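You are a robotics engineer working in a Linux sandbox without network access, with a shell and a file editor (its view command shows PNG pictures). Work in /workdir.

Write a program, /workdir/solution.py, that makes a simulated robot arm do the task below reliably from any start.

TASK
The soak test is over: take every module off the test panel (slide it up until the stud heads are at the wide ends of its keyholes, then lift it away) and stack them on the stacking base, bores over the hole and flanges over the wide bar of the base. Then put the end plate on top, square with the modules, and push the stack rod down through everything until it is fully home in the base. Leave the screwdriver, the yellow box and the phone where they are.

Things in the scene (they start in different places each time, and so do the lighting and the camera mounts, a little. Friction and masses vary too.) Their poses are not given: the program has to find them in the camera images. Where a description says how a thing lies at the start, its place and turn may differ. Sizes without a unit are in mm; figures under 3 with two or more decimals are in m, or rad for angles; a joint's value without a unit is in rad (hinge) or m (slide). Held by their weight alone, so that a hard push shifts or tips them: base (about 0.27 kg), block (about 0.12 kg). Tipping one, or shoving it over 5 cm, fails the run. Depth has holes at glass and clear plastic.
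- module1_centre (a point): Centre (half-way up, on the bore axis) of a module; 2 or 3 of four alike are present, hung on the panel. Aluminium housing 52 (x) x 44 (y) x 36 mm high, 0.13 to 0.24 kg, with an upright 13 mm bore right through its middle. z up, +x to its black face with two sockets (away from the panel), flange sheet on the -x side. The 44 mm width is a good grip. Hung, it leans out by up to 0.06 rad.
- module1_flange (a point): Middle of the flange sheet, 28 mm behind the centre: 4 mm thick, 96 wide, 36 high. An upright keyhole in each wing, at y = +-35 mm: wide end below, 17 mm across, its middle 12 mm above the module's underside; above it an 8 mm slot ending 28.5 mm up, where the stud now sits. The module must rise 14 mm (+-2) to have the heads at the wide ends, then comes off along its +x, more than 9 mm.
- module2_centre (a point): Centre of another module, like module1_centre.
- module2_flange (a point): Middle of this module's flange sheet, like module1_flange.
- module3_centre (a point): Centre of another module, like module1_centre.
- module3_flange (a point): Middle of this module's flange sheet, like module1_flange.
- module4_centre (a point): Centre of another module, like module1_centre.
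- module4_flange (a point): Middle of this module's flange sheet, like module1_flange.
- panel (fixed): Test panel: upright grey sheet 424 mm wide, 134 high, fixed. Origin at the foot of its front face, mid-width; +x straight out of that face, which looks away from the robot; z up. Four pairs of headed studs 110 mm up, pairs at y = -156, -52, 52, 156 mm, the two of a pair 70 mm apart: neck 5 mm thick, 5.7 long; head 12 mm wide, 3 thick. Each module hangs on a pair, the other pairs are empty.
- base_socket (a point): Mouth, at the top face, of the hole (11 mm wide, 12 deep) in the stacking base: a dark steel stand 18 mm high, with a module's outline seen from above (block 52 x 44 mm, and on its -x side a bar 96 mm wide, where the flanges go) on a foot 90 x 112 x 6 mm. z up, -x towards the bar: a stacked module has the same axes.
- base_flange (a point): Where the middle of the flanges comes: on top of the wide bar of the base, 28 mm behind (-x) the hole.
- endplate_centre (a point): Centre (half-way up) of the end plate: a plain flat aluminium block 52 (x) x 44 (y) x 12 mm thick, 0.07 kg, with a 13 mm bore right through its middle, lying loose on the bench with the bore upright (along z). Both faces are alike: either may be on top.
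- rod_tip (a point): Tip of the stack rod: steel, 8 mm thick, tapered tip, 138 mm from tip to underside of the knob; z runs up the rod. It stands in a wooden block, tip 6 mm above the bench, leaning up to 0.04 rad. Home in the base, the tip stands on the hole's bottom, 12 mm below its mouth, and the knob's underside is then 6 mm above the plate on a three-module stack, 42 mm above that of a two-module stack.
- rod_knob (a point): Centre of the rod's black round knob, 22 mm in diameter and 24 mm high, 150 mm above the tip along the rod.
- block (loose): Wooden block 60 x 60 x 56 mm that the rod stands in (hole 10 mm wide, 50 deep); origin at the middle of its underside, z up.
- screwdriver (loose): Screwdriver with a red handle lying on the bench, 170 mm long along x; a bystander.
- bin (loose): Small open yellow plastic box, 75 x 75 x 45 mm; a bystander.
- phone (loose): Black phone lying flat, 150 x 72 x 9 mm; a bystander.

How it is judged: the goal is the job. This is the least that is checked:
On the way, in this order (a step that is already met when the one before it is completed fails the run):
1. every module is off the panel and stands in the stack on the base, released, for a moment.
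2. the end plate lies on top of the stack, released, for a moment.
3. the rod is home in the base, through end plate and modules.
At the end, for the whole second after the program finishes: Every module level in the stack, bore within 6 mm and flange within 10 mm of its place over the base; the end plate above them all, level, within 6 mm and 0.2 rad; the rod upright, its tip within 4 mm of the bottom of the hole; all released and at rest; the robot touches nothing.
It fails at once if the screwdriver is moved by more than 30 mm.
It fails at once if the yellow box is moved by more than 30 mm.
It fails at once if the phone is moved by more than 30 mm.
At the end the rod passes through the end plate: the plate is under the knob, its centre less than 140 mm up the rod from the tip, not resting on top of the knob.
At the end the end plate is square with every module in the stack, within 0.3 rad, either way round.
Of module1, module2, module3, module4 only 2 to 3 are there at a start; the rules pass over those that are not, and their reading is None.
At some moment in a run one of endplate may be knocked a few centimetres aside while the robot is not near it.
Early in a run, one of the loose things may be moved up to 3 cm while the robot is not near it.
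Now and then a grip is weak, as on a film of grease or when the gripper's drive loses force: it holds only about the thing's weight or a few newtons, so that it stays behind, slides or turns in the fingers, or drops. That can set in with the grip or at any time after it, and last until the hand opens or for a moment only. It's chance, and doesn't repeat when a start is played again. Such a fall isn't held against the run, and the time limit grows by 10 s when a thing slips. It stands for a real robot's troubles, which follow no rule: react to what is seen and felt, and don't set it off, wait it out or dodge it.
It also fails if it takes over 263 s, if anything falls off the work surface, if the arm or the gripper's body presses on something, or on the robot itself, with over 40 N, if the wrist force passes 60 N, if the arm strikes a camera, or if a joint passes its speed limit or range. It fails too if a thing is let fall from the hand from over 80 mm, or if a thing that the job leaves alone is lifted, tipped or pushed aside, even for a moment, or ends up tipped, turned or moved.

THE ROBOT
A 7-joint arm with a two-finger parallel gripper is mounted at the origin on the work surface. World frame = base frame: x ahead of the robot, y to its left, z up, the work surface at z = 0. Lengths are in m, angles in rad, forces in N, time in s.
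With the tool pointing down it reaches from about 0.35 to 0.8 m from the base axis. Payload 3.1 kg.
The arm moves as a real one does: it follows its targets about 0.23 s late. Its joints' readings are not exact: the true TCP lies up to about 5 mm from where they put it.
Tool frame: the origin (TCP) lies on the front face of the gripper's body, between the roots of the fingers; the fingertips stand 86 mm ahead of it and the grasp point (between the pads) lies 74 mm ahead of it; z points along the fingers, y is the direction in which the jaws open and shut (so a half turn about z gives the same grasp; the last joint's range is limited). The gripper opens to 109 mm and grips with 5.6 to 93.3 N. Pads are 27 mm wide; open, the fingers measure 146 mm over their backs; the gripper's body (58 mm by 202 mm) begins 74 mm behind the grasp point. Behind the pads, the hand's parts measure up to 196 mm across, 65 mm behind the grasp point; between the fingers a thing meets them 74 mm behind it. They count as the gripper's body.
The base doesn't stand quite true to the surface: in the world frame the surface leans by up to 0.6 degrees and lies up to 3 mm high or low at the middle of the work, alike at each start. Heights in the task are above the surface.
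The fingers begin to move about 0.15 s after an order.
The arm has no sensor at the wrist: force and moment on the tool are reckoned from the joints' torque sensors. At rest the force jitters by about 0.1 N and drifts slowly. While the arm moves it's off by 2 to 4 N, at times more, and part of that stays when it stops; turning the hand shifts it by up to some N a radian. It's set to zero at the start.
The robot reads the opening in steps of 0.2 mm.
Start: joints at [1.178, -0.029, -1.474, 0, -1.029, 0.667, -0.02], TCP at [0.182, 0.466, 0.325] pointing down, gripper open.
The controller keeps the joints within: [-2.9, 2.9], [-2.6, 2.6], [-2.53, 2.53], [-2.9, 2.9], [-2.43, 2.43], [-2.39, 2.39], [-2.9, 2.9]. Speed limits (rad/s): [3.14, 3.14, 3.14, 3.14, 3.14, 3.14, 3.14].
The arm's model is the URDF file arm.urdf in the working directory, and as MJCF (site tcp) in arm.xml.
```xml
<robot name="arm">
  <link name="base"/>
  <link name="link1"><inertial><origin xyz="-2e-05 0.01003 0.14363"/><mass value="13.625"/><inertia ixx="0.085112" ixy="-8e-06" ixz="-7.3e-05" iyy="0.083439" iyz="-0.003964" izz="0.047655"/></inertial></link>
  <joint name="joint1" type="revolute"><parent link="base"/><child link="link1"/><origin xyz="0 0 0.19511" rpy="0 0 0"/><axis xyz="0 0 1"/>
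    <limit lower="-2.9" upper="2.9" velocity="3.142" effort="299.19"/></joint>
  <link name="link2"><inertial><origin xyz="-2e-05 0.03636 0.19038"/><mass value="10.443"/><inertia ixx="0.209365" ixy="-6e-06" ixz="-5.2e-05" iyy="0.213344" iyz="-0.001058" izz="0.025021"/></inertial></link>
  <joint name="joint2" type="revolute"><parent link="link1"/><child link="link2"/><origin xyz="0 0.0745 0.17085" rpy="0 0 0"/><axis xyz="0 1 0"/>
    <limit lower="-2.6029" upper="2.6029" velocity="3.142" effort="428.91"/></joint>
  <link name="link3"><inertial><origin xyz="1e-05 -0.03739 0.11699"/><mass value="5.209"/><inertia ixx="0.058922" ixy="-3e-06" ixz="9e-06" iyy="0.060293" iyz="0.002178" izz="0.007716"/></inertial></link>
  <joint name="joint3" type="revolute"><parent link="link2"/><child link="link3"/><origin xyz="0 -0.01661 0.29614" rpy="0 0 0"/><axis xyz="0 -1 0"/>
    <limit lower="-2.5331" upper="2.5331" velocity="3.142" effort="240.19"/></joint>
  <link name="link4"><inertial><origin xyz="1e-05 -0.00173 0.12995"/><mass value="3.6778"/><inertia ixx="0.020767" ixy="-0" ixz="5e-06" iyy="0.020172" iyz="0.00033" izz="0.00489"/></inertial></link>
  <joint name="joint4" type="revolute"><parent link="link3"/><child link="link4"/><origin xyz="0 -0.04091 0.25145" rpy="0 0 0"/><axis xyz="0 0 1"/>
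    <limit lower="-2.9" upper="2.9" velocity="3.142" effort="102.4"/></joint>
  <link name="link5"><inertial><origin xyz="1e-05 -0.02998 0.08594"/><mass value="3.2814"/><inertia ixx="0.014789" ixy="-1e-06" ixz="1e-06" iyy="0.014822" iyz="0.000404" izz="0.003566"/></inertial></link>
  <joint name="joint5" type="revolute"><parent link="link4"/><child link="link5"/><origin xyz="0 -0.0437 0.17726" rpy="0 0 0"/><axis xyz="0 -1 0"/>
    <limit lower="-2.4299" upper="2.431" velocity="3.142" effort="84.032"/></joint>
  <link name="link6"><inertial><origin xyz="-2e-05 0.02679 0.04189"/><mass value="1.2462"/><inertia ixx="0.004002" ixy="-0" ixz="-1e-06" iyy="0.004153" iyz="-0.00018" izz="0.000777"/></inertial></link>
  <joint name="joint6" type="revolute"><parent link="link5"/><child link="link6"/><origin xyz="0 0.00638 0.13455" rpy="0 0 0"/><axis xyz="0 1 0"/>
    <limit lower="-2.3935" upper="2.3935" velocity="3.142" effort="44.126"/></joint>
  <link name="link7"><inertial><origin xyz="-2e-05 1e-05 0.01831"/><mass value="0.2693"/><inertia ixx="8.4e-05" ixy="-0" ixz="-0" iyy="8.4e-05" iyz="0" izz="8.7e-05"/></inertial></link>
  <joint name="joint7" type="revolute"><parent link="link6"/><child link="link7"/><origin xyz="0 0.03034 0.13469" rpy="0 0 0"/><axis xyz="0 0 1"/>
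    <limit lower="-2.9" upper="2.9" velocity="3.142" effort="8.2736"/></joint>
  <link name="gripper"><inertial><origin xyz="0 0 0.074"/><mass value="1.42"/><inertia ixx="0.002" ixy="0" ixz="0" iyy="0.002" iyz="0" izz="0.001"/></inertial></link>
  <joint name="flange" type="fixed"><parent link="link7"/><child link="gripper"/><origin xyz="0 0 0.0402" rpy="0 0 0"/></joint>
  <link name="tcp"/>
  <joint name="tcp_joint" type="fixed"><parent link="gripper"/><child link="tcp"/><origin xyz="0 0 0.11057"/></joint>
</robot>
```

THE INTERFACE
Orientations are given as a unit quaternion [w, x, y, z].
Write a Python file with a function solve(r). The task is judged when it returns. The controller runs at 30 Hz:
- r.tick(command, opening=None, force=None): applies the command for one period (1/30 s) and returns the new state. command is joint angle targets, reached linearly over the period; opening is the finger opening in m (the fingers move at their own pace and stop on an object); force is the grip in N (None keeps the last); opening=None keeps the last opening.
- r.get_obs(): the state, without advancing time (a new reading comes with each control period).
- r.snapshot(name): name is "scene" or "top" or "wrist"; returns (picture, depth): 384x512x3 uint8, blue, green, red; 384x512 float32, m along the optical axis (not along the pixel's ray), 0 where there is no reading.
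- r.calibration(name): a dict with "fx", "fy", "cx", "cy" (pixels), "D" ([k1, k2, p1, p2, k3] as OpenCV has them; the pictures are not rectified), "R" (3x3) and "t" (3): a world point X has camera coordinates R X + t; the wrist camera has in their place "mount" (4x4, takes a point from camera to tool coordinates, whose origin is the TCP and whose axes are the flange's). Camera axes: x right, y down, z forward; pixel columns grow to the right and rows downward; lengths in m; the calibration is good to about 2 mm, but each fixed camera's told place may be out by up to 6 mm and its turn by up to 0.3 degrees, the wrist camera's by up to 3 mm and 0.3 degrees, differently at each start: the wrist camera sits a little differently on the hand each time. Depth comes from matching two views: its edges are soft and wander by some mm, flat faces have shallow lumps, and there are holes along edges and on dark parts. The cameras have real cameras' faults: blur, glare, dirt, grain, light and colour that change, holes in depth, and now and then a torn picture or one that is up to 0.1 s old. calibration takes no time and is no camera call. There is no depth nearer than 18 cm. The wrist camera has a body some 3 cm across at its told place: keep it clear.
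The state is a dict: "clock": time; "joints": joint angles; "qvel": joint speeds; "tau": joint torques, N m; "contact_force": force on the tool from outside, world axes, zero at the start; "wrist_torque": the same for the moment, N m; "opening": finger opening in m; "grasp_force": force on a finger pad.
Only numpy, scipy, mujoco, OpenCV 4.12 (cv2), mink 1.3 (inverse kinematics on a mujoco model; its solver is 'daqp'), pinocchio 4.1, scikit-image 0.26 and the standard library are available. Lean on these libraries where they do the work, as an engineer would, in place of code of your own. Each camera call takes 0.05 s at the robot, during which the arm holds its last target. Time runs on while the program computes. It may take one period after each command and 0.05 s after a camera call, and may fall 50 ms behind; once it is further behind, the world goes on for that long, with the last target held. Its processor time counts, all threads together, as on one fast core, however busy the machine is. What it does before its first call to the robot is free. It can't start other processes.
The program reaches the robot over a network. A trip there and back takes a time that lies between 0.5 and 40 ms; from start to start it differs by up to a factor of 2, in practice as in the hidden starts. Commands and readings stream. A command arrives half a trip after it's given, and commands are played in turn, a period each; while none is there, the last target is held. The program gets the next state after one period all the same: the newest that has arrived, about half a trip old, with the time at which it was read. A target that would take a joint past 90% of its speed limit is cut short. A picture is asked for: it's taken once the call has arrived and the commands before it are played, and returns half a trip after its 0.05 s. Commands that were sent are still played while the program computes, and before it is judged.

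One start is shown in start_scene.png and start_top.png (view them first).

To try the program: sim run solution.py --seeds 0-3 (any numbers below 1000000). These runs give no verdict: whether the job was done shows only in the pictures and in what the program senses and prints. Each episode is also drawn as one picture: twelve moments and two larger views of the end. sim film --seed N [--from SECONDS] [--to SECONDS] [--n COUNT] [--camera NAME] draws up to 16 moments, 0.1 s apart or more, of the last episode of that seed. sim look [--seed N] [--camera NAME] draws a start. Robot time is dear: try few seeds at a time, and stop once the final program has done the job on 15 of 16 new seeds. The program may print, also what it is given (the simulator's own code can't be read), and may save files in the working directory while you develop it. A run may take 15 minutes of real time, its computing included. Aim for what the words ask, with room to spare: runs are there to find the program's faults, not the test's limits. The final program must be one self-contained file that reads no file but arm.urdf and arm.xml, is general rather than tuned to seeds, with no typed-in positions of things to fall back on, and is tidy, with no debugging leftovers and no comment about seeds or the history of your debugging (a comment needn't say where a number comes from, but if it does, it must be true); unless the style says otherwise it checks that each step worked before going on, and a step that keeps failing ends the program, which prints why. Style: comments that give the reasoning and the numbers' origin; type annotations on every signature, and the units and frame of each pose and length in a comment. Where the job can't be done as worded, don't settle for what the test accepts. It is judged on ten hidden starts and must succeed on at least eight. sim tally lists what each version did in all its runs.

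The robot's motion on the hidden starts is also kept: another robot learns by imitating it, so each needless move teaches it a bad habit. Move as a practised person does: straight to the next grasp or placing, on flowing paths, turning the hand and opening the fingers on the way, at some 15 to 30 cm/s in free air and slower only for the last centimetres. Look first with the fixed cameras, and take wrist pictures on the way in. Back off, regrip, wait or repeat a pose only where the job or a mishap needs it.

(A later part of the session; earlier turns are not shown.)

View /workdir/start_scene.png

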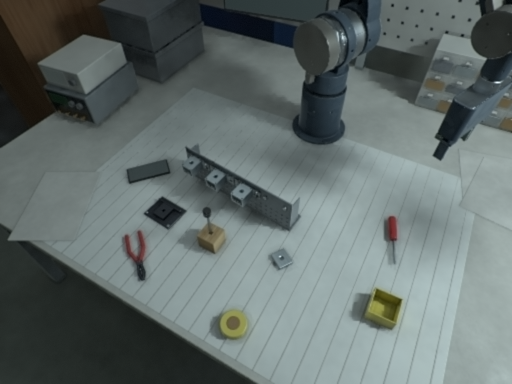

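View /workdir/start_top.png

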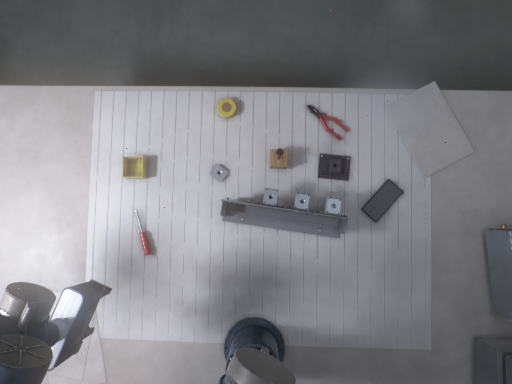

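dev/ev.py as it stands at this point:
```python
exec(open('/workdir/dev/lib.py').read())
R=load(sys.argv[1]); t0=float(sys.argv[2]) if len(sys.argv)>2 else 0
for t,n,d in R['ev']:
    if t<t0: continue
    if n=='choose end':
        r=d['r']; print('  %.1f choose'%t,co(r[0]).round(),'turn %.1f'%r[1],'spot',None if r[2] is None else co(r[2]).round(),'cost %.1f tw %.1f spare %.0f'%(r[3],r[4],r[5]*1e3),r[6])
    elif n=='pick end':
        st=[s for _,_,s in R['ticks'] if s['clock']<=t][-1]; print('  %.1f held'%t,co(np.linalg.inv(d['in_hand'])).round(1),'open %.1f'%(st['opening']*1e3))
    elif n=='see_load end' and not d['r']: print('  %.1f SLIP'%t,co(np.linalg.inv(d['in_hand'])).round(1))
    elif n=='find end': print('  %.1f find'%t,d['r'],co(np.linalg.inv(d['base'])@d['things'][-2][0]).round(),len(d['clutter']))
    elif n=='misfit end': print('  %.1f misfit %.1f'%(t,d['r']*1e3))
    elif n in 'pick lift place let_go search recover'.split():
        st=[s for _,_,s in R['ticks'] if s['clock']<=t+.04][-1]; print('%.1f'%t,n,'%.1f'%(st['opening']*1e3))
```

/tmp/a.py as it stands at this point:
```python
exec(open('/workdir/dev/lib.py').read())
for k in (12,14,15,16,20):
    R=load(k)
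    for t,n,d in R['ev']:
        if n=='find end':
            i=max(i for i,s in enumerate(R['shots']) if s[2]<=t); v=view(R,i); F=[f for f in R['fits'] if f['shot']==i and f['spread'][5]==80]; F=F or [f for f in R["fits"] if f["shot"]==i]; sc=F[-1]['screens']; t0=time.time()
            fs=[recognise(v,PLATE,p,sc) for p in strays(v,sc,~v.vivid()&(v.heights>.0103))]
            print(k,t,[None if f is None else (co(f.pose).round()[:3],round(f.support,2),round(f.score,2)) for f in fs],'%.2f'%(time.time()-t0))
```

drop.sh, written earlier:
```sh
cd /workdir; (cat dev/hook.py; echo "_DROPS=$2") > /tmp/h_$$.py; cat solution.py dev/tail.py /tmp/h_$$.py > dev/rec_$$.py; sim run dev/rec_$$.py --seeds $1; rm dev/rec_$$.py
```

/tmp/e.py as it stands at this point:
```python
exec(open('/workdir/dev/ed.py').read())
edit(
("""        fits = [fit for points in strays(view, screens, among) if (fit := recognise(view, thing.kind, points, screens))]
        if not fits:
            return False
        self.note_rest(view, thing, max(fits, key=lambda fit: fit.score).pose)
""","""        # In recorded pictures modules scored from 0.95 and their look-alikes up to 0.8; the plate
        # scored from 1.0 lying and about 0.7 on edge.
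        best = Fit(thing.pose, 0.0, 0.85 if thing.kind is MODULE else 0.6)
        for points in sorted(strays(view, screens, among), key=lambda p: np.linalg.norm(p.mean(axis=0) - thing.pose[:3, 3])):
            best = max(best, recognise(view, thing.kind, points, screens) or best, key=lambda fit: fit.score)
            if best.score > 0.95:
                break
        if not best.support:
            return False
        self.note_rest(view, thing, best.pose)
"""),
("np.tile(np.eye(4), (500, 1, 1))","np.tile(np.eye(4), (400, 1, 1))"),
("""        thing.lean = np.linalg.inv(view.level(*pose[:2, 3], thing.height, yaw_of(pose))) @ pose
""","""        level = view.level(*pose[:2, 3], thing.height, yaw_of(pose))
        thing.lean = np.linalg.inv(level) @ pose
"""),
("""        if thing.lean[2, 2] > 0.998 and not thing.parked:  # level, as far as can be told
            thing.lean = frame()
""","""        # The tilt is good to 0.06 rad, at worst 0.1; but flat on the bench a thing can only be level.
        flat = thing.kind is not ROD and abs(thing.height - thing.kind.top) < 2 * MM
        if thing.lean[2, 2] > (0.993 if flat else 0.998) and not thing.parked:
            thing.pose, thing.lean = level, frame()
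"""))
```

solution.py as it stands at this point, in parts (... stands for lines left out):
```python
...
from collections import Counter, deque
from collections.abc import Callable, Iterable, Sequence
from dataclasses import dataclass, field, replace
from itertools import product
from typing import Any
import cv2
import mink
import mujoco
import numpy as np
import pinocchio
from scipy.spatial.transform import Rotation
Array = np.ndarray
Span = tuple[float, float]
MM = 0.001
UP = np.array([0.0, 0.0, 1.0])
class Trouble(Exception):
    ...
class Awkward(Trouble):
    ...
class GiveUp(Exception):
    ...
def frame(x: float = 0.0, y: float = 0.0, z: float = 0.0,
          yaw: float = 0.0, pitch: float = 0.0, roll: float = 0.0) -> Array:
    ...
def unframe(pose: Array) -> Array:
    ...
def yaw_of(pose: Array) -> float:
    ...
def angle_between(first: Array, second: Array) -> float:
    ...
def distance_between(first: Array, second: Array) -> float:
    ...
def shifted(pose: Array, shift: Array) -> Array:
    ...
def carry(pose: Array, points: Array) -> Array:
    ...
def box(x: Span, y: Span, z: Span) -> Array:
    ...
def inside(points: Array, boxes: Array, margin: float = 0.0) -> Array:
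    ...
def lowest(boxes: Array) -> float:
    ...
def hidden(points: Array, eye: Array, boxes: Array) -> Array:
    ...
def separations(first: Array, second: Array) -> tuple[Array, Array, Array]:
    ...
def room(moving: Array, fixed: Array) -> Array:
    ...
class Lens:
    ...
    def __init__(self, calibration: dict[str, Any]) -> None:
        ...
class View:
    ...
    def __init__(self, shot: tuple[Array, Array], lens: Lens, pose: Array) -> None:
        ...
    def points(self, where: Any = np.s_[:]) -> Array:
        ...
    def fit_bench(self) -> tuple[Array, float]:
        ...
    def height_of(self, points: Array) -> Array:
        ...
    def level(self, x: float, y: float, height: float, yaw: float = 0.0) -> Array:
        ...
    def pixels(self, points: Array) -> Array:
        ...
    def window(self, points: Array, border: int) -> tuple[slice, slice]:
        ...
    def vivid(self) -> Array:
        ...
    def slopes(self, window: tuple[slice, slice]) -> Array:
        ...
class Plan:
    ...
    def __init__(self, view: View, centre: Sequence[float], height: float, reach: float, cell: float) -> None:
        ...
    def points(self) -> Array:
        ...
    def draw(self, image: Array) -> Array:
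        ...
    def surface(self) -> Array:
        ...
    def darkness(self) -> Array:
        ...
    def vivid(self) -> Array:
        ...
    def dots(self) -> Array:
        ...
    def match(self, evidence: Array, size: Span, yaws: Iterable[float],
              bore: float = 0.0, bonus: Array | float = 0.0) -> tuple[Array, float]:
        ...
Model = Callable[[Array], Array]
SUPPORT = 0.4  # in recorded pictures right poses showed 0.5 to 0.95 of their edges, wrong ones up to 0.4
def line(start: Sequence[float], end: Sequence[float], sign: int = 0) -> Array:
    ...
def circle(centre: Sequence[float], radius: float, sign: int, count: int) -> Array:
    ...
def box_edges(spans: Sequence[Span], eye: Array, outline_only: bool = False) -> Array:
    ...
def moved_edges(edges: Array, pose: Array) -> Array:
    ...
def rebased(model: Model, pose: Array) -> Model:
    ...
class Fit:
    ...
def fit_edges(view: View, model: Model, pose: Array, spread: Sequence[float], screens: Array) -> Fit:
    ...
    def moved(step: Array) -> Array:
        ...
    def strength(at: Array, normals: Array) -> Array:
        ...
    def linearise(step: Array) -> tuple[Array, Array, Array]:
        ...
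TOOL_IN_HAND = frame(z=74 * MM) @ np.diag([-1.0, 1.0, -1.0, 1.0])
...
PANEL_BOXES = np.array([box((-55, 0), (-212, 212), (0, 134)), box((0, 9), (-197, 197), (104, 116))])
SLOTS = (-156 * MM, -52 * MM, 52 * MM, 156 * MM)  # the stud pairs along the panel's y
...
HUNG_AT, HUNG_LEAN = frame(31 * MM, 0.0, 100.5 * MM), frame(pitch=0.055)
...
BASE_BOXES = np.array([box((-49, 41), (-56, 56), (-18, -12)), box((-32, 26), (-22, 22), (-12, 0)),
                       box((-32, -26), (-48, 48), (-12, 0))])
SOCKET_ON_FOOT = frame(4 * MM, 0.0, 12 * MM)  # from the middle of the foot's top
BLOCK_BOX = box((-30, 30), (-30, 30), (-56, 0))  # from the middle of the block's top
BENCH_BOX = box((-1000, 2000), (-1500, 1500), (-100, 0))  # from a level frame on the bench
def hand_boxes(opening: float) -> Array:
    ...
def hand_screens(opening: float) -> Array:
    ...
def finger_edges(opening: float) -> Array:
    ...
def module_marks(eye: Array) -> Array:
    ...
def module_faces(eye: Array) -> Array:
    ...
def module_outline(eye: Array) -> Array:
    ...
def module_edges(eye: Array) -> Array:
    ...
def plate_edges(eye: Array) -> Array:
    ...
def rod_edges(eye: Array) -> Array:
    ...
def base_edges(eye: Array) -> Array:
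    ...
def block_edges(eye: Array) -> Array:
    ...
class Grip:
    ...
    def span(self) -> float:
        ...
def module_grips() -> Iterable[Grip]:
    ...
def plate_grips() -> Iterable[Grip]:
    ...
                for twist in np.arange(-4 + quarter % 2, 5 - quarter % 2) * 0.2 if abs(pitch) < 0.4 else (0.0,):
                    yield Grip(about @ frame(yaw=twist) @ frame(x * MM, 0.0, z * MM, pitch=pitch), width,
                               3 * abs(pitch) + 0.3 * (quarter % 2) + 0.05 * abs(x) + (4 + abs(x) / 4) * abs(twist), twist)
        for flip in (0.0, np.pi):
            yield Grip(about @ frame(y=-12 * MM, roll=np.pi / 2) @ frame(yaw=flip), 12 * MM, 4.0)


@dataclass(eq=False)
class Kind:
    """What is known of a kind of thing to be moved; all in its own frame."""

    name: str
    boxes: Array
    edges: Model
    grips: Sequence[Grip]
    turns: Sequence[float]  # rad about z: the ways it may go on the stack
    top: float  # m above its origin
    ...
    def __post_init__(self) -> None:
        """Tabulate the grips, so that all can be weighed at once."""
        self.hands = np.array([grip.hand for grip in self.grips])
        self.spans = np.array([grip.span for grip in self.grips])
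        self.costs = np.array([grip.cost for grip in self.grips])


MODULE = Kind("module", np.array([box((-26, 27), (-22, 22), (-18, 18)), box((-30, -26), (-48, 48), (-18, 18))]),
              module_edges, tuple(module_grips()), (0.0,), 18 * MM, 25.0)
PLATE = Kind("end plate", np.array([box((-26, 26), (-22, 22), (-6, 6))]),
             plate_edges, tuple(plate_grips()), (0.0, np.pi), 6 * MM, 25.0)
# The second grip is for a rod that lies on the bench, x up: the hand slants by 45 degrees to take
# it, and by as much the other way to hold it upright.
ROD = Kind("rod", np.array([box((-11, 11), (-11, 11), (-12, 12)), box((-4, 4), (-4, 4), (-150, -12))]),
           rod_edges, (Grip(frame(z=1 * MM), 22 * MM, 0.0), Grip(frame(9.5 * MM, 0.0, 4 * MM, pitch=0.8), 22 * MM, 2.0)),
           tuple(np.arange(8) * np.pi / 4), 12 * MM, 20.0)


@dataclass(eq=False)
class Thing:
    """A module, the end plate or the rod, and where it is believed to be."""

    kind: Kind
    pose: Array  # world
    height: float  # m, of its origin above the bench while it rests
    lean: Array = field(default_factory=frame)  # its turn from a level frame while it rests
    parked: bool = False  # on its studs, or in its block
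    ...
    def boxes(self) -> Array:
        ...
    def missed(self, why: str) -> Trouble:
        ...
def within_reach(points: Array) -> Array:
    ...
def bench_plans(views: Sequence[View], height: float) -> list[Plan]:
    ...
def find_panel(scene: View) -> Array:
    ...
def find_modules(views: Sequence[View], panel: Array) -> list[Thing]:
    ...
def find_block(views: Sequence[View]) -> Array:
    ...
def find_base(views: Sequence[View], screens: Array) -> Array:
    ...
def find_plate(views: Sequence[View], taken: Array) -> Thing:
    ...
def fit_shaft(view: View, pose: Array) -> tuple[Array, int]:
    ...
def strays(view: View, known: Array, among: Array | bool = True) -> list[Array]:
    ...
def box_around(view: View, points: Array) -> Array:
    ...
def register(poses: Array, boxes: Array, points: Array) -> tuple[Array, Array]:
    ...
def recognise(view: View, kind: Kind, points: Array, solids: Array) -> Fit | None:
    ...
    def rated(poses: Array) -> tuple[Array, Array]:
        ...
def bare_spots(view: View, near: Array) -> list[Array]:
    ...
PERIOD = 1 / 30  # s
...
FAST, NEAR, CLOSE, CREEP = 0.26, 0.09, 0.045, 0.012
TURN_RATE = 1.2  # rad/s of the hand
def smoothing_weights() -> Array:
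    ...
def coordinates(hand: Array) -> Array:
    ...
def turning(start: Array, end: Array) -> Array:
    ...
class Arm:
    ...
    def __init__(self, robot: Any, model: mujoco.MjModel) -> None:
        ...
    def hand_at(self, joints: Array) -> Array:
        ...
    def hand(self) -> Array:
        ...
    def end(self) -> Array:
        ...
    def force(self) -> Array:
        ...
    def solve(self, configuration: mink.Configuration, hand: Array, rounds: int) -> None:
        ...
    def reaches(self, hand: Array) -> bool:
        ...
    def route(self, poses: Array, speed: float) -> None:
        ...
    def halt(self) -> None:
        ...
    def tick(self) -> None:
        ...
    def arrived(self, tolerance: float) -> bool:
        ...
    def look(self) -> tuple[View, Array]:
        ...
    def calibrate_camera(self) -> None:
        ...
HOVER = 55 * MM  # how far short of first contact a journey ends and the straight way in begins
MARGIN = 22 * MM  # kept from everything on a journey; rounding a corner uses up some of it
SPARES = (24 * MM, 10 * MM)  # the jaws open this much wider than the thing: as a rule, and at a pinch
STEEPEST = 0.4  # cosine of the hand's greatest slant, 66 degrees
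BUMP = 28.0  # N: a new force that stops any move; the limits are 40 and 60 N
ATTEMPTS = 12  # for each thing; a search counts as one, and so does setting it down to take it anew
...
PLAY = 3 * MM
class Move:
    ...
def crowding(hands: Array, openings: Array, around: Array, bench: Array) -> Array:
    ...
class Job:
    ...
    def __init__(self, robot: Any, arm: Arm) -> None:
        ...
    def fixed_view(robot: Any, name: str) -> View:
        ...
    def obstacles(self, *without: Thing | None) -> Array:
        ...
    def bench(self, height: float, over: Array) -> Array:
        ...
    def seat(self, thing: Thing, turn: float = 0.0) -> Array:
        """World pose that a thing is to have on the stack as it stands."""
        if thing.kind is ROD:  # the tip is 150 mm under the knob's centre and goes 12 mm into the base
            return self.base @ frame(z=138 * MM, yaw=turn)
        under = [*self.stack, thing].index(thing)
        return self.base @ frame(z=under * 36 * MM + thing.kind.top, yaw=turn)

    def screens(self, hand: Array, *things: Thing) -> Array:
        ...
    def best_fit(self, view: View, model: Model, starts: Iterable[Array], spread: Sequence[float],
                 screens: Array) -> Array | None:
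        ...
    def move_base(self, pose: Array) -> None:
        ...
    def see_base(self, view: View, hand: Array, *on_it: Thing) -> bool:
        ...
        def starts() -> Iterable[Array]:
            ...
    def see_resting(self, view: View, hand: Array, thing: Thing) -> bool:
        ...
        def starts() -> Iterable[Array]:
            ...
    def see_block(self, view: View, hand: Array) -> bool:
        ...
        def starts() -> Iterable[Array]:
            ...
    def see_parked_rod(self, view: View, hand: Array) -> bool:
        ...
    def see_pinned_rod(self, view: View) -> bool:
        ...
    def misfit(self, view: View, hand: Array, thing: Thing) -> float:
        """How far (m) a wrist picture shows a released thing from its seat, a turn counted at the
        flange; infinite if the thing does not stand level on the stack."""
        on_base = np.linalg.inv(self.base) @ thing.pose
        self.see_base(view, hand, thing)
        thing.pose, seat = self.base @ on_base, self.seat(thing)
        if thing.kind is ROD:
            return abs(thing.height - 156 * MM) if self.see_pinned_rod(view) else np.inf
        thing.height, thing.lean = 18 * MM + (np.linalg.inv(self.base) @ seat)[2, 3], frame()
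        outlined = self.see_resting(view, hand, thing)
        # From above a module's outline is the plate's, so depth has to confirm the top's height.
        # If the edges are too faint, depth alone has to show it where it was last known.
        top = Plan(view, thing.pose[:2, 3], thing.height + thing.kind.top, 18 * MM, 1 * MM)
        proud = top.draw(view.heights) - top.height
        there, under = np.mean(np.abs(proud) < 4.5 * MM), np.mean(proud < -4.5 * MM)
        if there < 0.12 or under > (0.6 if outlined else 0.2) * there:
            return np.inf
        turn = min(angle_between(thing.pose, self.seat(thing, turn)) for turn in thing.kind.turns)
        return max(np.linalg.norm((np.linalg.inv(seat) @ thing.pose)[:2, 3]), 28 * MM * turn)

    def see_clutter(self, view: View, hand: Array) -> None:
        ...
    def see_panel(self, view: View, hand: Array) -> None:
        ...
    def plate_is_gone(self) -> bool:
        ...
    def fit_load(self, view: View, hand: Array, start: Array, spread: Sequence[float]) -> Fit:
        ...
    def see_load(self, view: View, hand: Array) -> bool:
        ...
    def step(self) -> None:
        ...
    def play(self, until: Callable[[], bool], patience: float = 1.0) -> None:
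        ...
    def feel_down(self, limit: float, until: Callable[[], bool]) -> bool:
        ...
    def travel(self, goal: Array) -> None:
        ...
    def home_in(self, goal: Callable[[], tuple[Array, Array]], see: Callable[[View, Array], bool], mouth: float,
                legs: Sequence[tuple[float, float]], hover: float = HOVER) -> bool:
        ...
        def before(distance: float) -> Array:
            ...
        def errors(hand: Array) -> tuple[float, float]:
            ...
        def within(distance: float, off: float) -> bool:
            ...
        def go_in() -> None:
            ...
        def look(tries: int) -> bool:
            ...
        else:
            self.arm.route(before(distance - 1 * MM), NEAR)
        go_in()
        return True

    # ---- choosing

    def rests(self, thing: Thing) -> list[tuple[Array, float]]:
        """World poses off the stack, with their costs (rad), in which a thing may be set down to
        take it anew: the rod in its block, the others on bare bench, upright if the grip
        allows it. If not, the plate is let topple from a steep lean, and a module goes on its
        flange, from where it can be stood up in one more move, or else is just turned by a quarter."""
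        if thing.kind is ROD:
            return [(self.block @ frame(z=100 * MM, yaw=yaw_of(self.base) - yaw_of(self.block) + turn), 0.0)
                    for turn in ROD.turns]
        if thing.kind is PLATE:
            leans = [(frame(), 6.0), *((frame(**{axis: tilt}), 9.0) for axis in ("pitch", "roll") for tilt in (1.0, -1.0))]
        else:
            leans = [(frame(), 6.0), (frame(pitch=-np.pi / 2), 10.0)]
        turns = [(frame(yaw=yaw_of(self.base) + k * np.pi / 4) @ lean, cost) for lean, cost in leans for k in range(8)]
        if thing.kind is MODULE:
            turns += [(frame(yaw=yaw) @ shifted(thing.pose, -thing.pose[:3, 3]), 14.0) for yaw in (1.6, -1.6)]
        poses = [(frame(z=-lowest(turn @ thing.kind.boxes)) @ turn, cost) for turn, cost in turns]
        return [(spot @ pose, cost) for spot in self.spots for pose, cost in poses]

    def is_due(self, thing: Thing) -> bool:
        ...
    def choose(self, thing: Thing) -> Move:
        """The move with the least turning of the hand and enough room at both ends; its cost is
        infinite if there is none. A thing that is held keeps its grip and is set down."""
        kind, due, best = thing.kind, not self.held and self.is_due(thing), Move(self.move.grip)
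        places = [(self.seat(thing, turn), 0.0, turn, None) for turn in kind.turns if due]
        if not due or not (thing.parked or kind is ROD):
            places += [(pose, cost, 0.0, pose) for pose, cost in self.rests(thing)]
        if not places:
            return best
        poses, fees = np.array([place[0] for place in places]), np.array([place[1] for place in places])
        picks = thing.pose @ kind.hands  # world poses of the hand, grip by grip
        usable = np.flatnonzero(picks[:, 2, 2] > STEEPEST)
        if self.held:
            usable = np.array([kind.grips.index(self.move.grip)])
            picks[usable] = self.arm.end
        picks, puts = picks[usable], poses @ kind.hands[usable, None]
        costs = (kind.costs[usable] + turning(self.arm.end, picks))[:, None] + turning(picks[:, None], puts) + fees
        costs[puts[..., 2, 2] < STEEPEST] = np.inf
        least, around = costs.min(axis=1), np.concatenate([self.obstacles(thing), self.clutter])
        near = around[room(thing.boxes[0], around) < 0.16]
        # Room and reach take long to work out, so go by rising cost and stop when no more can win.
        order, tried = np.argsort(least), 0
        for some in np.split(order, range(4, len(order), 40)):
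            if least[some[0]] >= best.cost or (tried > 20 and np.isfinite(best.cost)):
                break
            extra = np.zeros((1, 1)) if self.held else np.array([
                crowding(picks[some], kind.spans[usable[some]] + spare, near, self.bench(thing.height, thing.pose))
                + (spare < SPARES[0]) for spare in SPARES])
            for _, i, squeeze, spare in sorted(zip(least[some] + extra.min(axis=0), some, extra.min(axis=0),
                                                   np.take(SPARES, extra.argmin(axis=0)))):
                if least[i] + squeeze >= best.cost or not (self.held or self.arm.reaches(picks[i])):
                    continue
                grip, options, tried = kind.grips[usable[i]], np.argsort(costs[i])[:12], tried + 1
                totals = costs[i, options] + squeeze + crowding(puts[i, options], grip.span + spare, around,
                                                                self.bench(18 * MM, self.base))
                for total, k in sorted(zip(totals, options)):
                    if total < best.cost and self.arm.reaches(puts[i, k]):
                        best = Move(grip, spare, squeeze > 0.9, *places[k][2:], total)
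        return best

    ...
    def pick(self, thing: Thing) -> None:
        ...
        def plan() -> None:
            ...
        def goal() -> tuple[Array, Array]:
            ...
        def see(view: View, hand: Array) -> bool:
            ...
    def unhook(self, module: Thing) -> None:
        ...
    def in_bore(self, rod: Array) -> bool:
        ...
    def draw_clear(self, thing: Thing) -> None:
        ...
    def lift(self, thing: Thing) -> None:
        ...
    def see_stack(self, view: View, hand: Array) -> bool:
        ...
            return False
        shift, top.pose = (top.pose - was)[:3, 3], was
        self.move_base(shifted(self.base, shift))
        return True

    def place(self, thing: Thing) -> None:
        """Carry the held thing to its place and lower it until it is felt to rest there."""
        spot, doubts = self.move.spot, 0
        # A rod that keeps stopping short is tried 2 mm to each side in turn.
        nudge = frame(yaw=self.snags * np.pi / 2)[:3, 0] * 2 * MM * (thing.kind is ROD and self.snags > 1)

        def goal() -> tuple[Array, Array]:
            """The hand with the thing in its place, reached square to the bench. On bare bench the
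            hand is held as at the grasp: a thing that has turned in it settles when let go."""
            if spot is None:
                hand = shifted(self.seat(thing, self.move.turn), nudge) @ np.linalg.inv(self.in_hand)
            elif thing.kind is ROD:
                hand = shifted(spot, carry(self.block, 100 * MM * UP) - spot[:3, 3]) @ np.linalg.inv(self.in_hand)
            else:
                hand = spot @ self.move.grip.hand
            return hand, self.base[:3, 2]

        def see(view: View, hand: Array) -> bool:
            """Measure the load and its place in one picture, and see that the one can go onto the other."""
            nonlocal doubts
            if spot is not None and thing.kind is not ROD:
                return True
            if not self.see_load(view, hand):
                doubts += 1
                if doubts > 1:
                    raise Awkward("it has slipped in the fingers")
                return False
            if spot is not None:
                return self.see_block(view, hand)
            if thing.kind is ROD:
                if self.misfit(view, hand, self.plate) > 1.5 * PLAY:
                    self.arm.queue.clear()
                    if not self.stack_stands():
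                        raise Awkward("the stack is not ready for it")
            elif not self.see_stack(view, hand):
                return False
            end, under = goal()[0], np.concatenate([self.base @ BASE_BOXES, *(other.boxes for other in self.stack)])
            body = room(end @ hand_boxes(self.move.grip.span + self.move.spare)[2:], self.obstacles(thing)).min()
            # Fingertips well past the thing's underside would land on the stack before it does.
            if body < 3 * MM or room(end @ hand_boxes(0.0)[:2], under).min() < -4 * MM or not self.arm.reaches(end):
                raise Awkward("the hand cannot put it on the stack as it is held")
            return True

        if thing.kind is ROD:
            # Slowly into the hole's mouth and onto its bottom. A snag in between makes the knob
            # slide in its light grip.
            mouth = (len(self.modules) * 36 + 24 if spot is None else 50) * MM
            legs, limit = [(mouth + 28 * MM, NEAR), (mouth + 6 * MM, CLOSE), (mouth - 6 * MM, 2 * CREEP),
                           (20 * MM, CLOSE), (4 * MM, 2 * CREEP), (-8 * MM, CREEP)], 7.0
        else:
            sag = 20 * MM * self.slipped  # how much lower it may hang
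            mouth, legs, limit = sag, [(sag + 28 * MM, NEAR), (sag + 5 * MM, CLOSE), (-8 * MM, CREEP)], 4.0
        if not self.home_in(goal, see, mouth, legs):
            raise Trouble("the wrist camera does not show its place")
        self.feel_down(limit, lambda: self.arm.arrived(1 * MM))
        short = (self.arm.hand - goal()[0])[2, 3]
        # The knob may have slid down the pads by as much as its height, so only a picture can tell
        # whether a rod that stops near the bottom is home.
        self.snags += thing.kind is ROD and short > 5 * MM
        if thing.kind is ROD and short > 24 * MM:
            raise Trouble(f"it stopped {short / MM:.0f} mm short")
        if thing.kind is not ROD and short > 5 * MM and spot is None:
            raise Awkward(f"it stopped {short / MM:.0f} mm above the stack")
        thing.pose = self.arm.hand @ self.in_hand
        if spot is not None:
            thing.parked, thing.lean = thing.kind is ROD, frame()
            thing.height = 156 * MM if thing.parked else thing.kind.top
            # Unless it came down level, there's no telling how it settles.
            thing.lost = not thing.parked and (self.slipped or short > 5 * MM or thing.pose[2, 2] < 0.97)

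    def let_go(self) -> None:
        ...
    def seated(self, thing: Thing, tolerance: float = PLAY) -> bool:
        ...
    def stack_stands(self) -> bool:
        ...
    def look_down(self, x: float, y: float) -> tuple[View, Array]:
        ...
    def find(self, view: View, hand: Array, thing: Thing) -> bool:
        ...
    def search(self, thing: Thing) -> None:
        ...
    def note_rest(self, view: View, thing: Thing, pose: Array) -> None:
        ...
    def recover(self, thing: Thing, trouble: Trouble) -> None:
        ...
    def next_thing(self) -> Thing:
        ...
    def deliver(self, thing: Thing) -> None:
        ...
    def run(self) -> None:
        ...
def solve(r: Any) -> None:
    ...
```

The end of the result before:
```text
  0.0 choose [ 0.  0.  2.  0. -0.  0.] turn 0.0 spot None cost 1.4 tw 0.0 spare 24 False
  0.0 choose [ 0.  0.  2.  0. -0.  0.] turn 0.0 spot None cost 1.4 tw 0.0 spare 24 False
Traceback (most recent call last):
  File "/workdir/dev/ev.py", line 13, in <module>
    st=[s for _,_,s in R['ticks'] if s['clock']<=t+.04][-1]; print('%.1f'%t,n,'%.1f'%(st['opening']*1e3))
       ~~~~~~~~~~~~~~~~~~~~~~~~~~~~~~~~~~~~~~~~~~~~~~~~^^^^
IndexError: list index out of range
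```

```bash
cd /workdir && sed -i 's/st=\[s for _,_,s in R\[.ticks.\] if s\[.clock.\]<=t+.04\]\[-1\]/st=([s for _,_,s in R["ticks"] if s["clock"]<=t+.04] or [R["ticks"][0][2]])[-1]/' dev/ev.py && python3 dev/ev.py 25 | grep -v choose | tail -30; bash dev/drop.sh 0 "[('place',4,0.6)]"
```

```text
6.0 let_go 29.1
6.8 search 68.1
  7.8 find True [ 70. 136. -12. 704.  -0.   0.] 2
7.8 pick 99.9
  10.3 held [ 0.8  0.5  2.4  0.  -1.2  0. ] open 43.9
10.3 lift 43.9
11.4 place 43.9
13.7 let_go 43.9
  14.4 misfit 1.6
14.4 pick 68.1
  18.0 held [  0.3  -0.    2.3   0.  299.4   0. ] open 43.9
18.0 lift 43.9
18.0 place 43.9
22.6 let_go 43.9
  23.3 misfit 0.4
23.3 pick 68.1
  26.1 held [ 0.5  0.   7.9  0.  -0.5  0. ] open 43.8
26.1 lift 43.8
26.1 place 43.8
28.8 let_go 43.8
  29.5 misfit 0.8
29.5 pick 68.1
  33.8 held [ 0.4 -0.   1.2  0.  -0.4  0. ] open 21.5
33.8 lift 21.5
34.3 place 21.5
  36.7 misfit 2.1
  37.2 misfit 1.1
40.1 let_go 21.5
  40.7 misfit 0.1
  40.9 misfit 1.3
seed 0: ran (44.78 s, 1.62 s of it while the program computed)
  peaks (forces smoothed over 0.04 s; joint_speed as a share of its limit): {'wrist_N': 11.25, 'joint_speed': 0.23}
  printed:
    module: the grip has gone weak
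    module: 1.4 mm from its seat
    module: 0.8 mm from its seat
    end plate: 1.1 mm from its seat
    INDUCED place 4 31.8
    rod: it slipped out of the fingers
    rod: found 9 mm up, tilted by 1.51 rad
    rod: the hand has no room to take it and put it down
    rod: found 10 mm up, tilted by 1.53 rad
    rod: the hand has no room to take it and put it down
    rod: found 10 mm up, tilted by 1.53 rad
    rod: the hand has no room to take it and put it down
    rod: found 10 mm up, tilted by 1.53 rad
    rod: the hand has no room to take it and put it down
    rod: found 11 mm up, tilted by 1.53 rad
    rod: the hand has no room to take it and put it down
    rod: found 10 mm up, tilted by 1.53 rad
    giving up: the rod could not be stacked in 12 tries
    record 26 t 43.1
seed 0 drawn, picture: /workdir/pics/film_59_0.png
1 run
```

View /workdir/pics/film_59_0.png

```bash
cd /workdir && cat dev/tail.py dev/lib.py; python3 dev/ev.py 26 28
```

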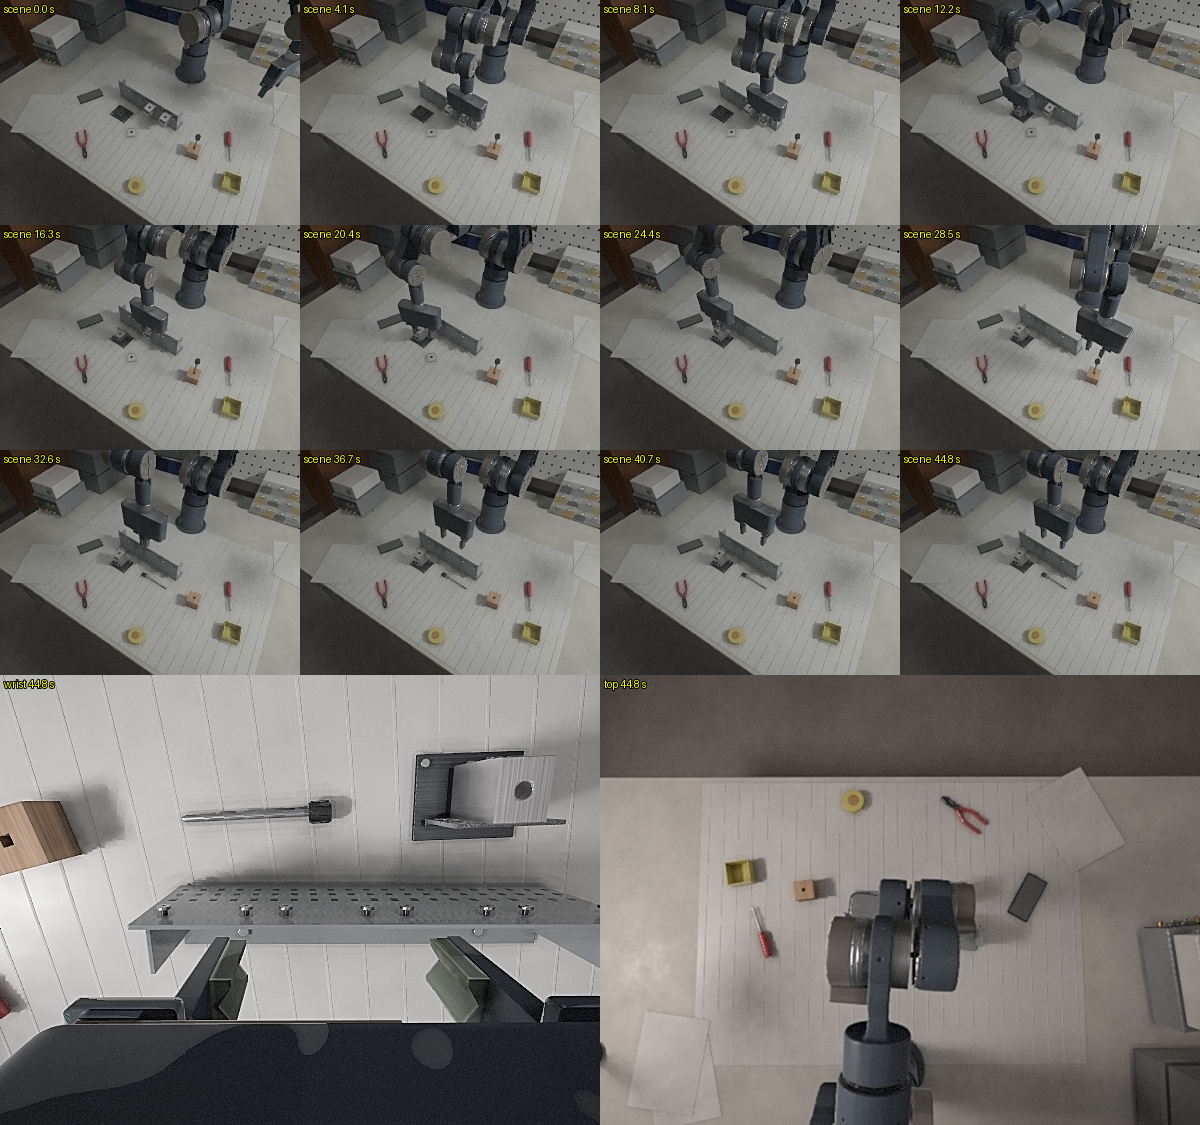

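```text

# ======== development recorder
import pickle as _pk, time as _tm, traceback as _tb
_solve=solve; _REC=dict(ticks=[],shots=[],fits=[],ev=[]); _clock=[0.0]
_fit=fit_edges
def fit_edges(view,model,pose,spread,screens):
    t=_tm.process_time(); f=_fit(view,model,pose,spread,screens); t=_tm.process_time()-t
    E=model(carry(np.linalg.inv(f.pose),view.eye)); W=carry(f.pose,E[:,:3])
    _REC['fits'].append(dict(shot=view.k,t=_clock[0],name=getattr(model,'__name__',''),start=pose,pose=f.pose,support=f.support,score=f.score,px=view.pixels(W),vis=~hidden(W,view.eye,screens),cpu=t,spread=spread,screens=screens))
    return f
_vi=View.__init__
def _vinit(self,shot,lens,pose):
    _vi(self,shot,lens,pose); self.k=len(_REC['shots']); _REC['shots'].append((shot,pose,_clock[0],'wrist' if lens.matrix[0,0]<320 else 'top' if pose[2,3]>1.1 else 'scene'))
View.__init__=_vinit
def _wrap(name):
    f=getattr(Job,name)
    def g(self,*a,**k):
        _REC['ev'].append((_clock[0],name,None))
        r=f(self,*a,**k)
        _REC['ev'].append((_clock[0],name+' end',dict(hand=self.arm.hand,in_hand=self.in_hand,base=self.base,mount=self.arm.mount,panel=self.panel,block=self.block,things=[(t.pose,t.parked) for t in (*self.modules,self.plate,self.rod)],r=r if isinstance(r,(bool,float,np.bool_)) else (r.grip.hand,r.turn,r.spot,r.cost,r.grip.twist,r.spare,r.tight) if isinstance(r,Move) else None,clutter=self.clutter)))
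        return r
    setattr(Job,name,g)
for _n in 'pick unhook lift place let_go seated see_resting see_parked_rod see_load see_base feel_down search choose misfit find recover plate_is_gone'.split(): _wrap(_n)
class _R:
    def __init__(s,r): s.r=r
    def tick(s,q,o=None,f=None):
        o,f=_hook(s,o,f)
        st=s.r.tick(q,o,f); _clock[0]=st['clock']; _REC['ticks'].append((np.array(q),o,st)); return st
    def __getattr__(s,n): return getattr(s.r,n)
def _hook(s,o,f): return o,f
def solve(r):
    try: _solve(_R(r))
    except Exception: print(_tb.format_exc())
    _REC['cal']={n:r.calibration(n) for n in('top','scene','wrist')}
    k=0
    while True:
        try: f=open(f'/workdir/data/run_{k}.pkl','xb'); break
        except FileExistsError: k+=1
    _REC['shots']=[((cv2.imencode('.jpg',a[0],[1,98])[1],cv2.imencode('.png',np.clip(a[1]*2e4,0,65535).astype(np.uint16))[1]),*b) for a,*b in _REC['shots']]
    _pk.dump(_REC,f); f.close(); print('record',k,'t',round(_clock[0],1))
import pickle,sys,time,glob
exec(open('/workdir/solution.py').read())
np.set_printoptions(linewidth=220,suppress=True,precision=2)
def load(k): return pickle.load(open(f'/workdir/data/run_{k}.pkl','rb'))
_L={}
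def view(R,i):
    s,p,t,n=R['shots'][i]
    if s[0].ndim<3: s=(cv2.imdecode(s[0],1),cv2.imdecode(s[1],-1).astype(np.float32)/2e4)
    if n not in _L: _L[n]=Lens(R['cal'][n])
    return View(s,_L[n],p)
def co(T):
    r=pinocchio.rpy.matrixToRpy(T[:3,:3].copy()); return np.r_[T[:3,3],r[::-1]]*1e3
def tile(ims,n):
    ims=list(ims)+[np.zeros_like(ims[0])]*(-len(ims)%n)
    cv2.imwrite('/workdir/pics/v.png',np.vstack([np.hstack(ims[i:i+n]) for i in range(0,len(ims),n)]))
def crop(v,P,vis=None,text='',out=330):
    vis=np.ones(len(P),bool) if vis is None else vis
    Q=P[vis] if vis.any() else P
    c=((Q.max(0)+Q.min(0))/2).round(); size=int(np.clip(np.ptp(Q,axis=0).max()/2+12,20,150)); sc=out/(2*size+1)
    big=cv2.resize(cv2.getRectSubPix(v.colour.astype(np.uint8),(2*size+1,2*size+1),tuple(map(float,c))),(out,out),interpolation=cv2.INTER_CUBIC)
    for q in Q-c+size: cv2.circle(big,tuple(((q+.5)*sc-.5).round().astype(int)),1,(0,0,255),-1)
    cv2.putText(big,text,(2,12),0,.42,(0,200,0),1)
    return big
  30.6 held [ 0.9  0.3  1.3  0.  -1.   0. ] open 21.5
30.6 lift 21.5
31.2 place 21.5
32.4 recover 7.2
32.4 let_go 7.2
33.1 search 46.0
  34.4 find True [ 0. -0. 72.  5. -1. -1.] 4
34.4 pick 99.9
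  34.4 choose [ 0.  0.  1.  0. -0.  0.] turn 0.0 spot None cost inf tw 0.0 spare 24 False
34.4 recover 99.9
34.4 let_go 99.9
35.3 search 105.9
  36.4 find True [ 0. -0. 72.  5. -1. -1.] 3
36.4 pick 99.9
  36.4 choose [ 0.  0.  1.  0. -0.  0.] turn 0.0 spot None cost inf tw 0.0 spare 24 False
36.4 recover 99.9
36.4 let_go 99.9
37.3 search 105.9
  38.1 find True [ 0. -0. 72.  5. -1. -1.] 3
38.1 pick 99.9
  38.1 choose [ 0.  0.  1.  0. -0.  0.] turn 0.0 spot None cost inf tw 0.0 spare 24 False
38.1 recover 99.9
38.1 let_go 99.9
39.0 search 105.9
  39.9 find True [ 0. -0. 72.  5. -1. -1.] 3
39.9 pick 99.9
  39.9 choose [ 0.  0.  1.  0. -0.  0.] turn 0.0 spot None cost inf tw 0.0 spare 24 False
39.9 recover 99.9
39.9 let_go 99.9
40.6 search 105.9
  41.6 find True [ 0. -0. 72.  5. -1. -1.] 3
41.6 pick 99.9
  41.6 choose [ 0.  0.  1.  0. -0.  0.] turn 0.0 spot None cost inf tw 0.0 spare 24 False
41.6 recover 99.9
41.6 let_go 99.9
42.4 search 105.9
  43.1 find True [ 0. -0. 72.  5. -1. -1.] 2
```

```bash
cd /workdir && cat > /tmp/e.py <<'EOF'
exec(open('/workdir/dev/ed.py').read())
edit(
("""@dataclass(eq=False)
class Kind:""",'''def rod_grips() -> Iterable[Grip]:
    """The knob from above; the others are for a rod that lies on the bench, x up. With the second
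    the hand slants by 45 degrees to take it, and by as much the other way to hold it upright. The
    rest pinch the knob's ends, just over the shaft, to fetch the rod out from along a wall."""
    yield Grip(frame(z=1 * MM), 22 * MM, 0.0)
    yield Grip(frame(9.5 * MM, 0.0, 4 * MM, pitch=0.8), 22 * MM, 2.0)
    for tilt, side in product((0.0, 0.3, -0.3, 0.6, -0.6), (1, -1)):
        yield Grip(frame(yaw=tilt) @ frame(17 * MM, pitch=np.pi / 2) @ frame(yaw=side * np.pi / 2), 24 * MM, 3 + abs(tilt))


@dataclass(eq=False)
class Kind:'''),
("# The second grip is for a rod that lies","\n\n@dataclass(eq=False)\nclass Thing",
'''ROD = Kind("rod", np.array([box((-11, 11), (-11, 11), (-12, 12)), box((-4, 4), (-4, 4), (-150, -12))]),
           rod_edges, tuple(rod_grips()), tuple(np.arange(8) * np.pi / 4), 12 * MM, 20.0)
'''),
("    def rests(self, thing","        if thing.kind is PLATE:\n            leans",
'''    def rod_rests(self) -> list[tuple[Array, float]]:
        """World poses off the stack for the rod, with their costs (rad): in its block, or else
        lying on knob and tip where the slanting grip has room to take it."""
        around, bench = np.concatenate([self.obstacles(self.rod), self.clutter]), self.bench(18 * MM, self.base)
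        rests = [(self.block @ frame(z=100 * MM, yaw=yaw_of(self.base) - yaw_of(self.block) + turn), 6.0)
                 for turn in ROD.turns]
        for spot, turn in product(self.spots, ROD.turns):
            pose = spot @ frame(yaw=yaw_of(self.base) + turn) @ frame(-65 * MM, 0.0, 11 * MM, pitch=0.05 - np.pi / 2)
            hand = pose @ ROD.hands[1]
            if (room(pose @ ROD.boxes, around).min() > 15 * MM and crowding(hand[None], 46 * MM, around, bench) < 0.1
                    and self.arm.reaches(hand)):
                rests.append((pose, 10.0))
        return rests

    def rests(self, thing: Thing) -> list[tuple[Array, float]]:
        """World poses off the stack, with their costs (rad), in which a thing may be set down to
        take it anew: on bare bench, upright if the grip allows it. If not, the plate is let topple
        from a steep lean, and a module goes on its flange, from where it can be stood up in one
        more move, or else is just turned by a quarter."""
        if thing.kind is ROD:
            return self.rod_rests()
'''),
("if not due or not (thing.parked or kind is ROD):","if not (due and thing.parked):"),
("        spot, doubts = self.move.spot, 0\n","        spot, doubts = self.move.spot, 0\n        pinning = thing.kind is ROD and (spot is None or spot[2, 2] > 0.9)  # into the stack, or its block\n"),
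("(thing.kind is ROD and self.snags > 1)","(pinning and self.snags > 1)"),
("            elif thing.kind is ROD:\n                hand = shifted(spot","            elif pinning:\n                hand = shifted(spot"),
("if spot is not None and thing.kind is not ROD:","if spot is not None and not pinning:"),
("            if thing.kind is ROD:\n                if self.misfit","            if pinning:\n                if self.misfit"),
("        if thing.kind is ROD:\n            # Slowly","        if pinning:\n            # Slowly"),
("""        self.snags += thing.kind is ROD and short > 5 * MM
        if thing.kind is ROD and short > 24 * MM:""","""        self.snags += pinning and short > 5 * MM
        if pinning and short > 24 * MM:"""),
("if thing.kind is not ROD and short > 5 * MM and spot is None:","if not pinning and short > 5 * MM and spot is None:"),
("thing.parked, thing.lean = thing.kind is ROD, frame()","thing.parked, thing.lean = pinning, frame()"),
)
EOF
python3 /tmp/e.py && cat dev/t10.py | head -40
```

```text
exec(open('/workdir/dev/lib.py').read())
class Fake:
    def __init__(s,d): s.d=d
    def get_obs(s): return s.d['obs']
    def calibration(s,n): return s.d[n+'_cal']
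    def snapshot(s,n): return s.d[n][0]
model=mujoco.MjModel.from_xml_path('arm.xml')
def gap(j,t,m):
    b=hand_boxes(m.grip.width+SPARES[0]); a=j.obstacles(t,*j.stack)
    return [round(room(h@b[2:],a).min()*1e3) for h in (t.pose@m.grip.hand,j.seat(t,m.turn)@m.grip.hand)]
def desc(j,t,m):
    u=unframe(m.grip.hand); return f"tw{m.grip.twist:.1f} x{np.hypot(*u[:2])*1e3:.0f} z{u[2]*1e3:.0f} y{u[3]:.1f} p{u[4]:.2f} c{m.cost:.1f} {gap(j,t,m)}"
rng=np.random.default_rng(0); bad=0
for k in range(28):
    r=Fake(pickle.load(open(f'data/fix_{k}.pkl','rb'))); arm=Arm(r,model); t0=time.time(); j=Job(r,arm); s=[]; t1=time.time()
    while left:=[m for m in j.modules if m not in j.stack]:
        t=min(left,key=lambda m:j.choose(m).cost+distance_between(m.pose,arm.end)); m=j.choose(t)
        if m.grip is not MODULE.grips[0] or min(gap(j,t,m))<16: s.append(desc(j,t,m))
        t.pose=j.seat(t); t.parked=False; j.stack.append(t); h=t.pose@m.grip.hand@frame(z=.06); arm.recent[:]=coordinates(h); arm.solve(arm.target,h,20)
    t2=time.time(); m=j.choose(j.plate); t3=time.time(); p0=j.plate.pose; worst=[]
    s.append('plate '+desc(j,j.plate,m))
    for i in range(12):
        a=rng.uniform(0,6.28); j.plate.pose=shifted(p0,.04*np.array([np.cos(a),np.sin(a),0]))@frame(yaw=rng.uniform(0,3.14))
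        if room(j.plate.boxes,j.obstacles(j.plate)).min()<0: continue
        m=j.choose(j.plate); worst.append((round(min(m.cost,99)),min(gap(j,j.plate,m))))
    print(k,s,max(worst),sum(w[0]>20 for w in worst),'t %.2f %.3f'%(t1-t0,t3-t2))
```

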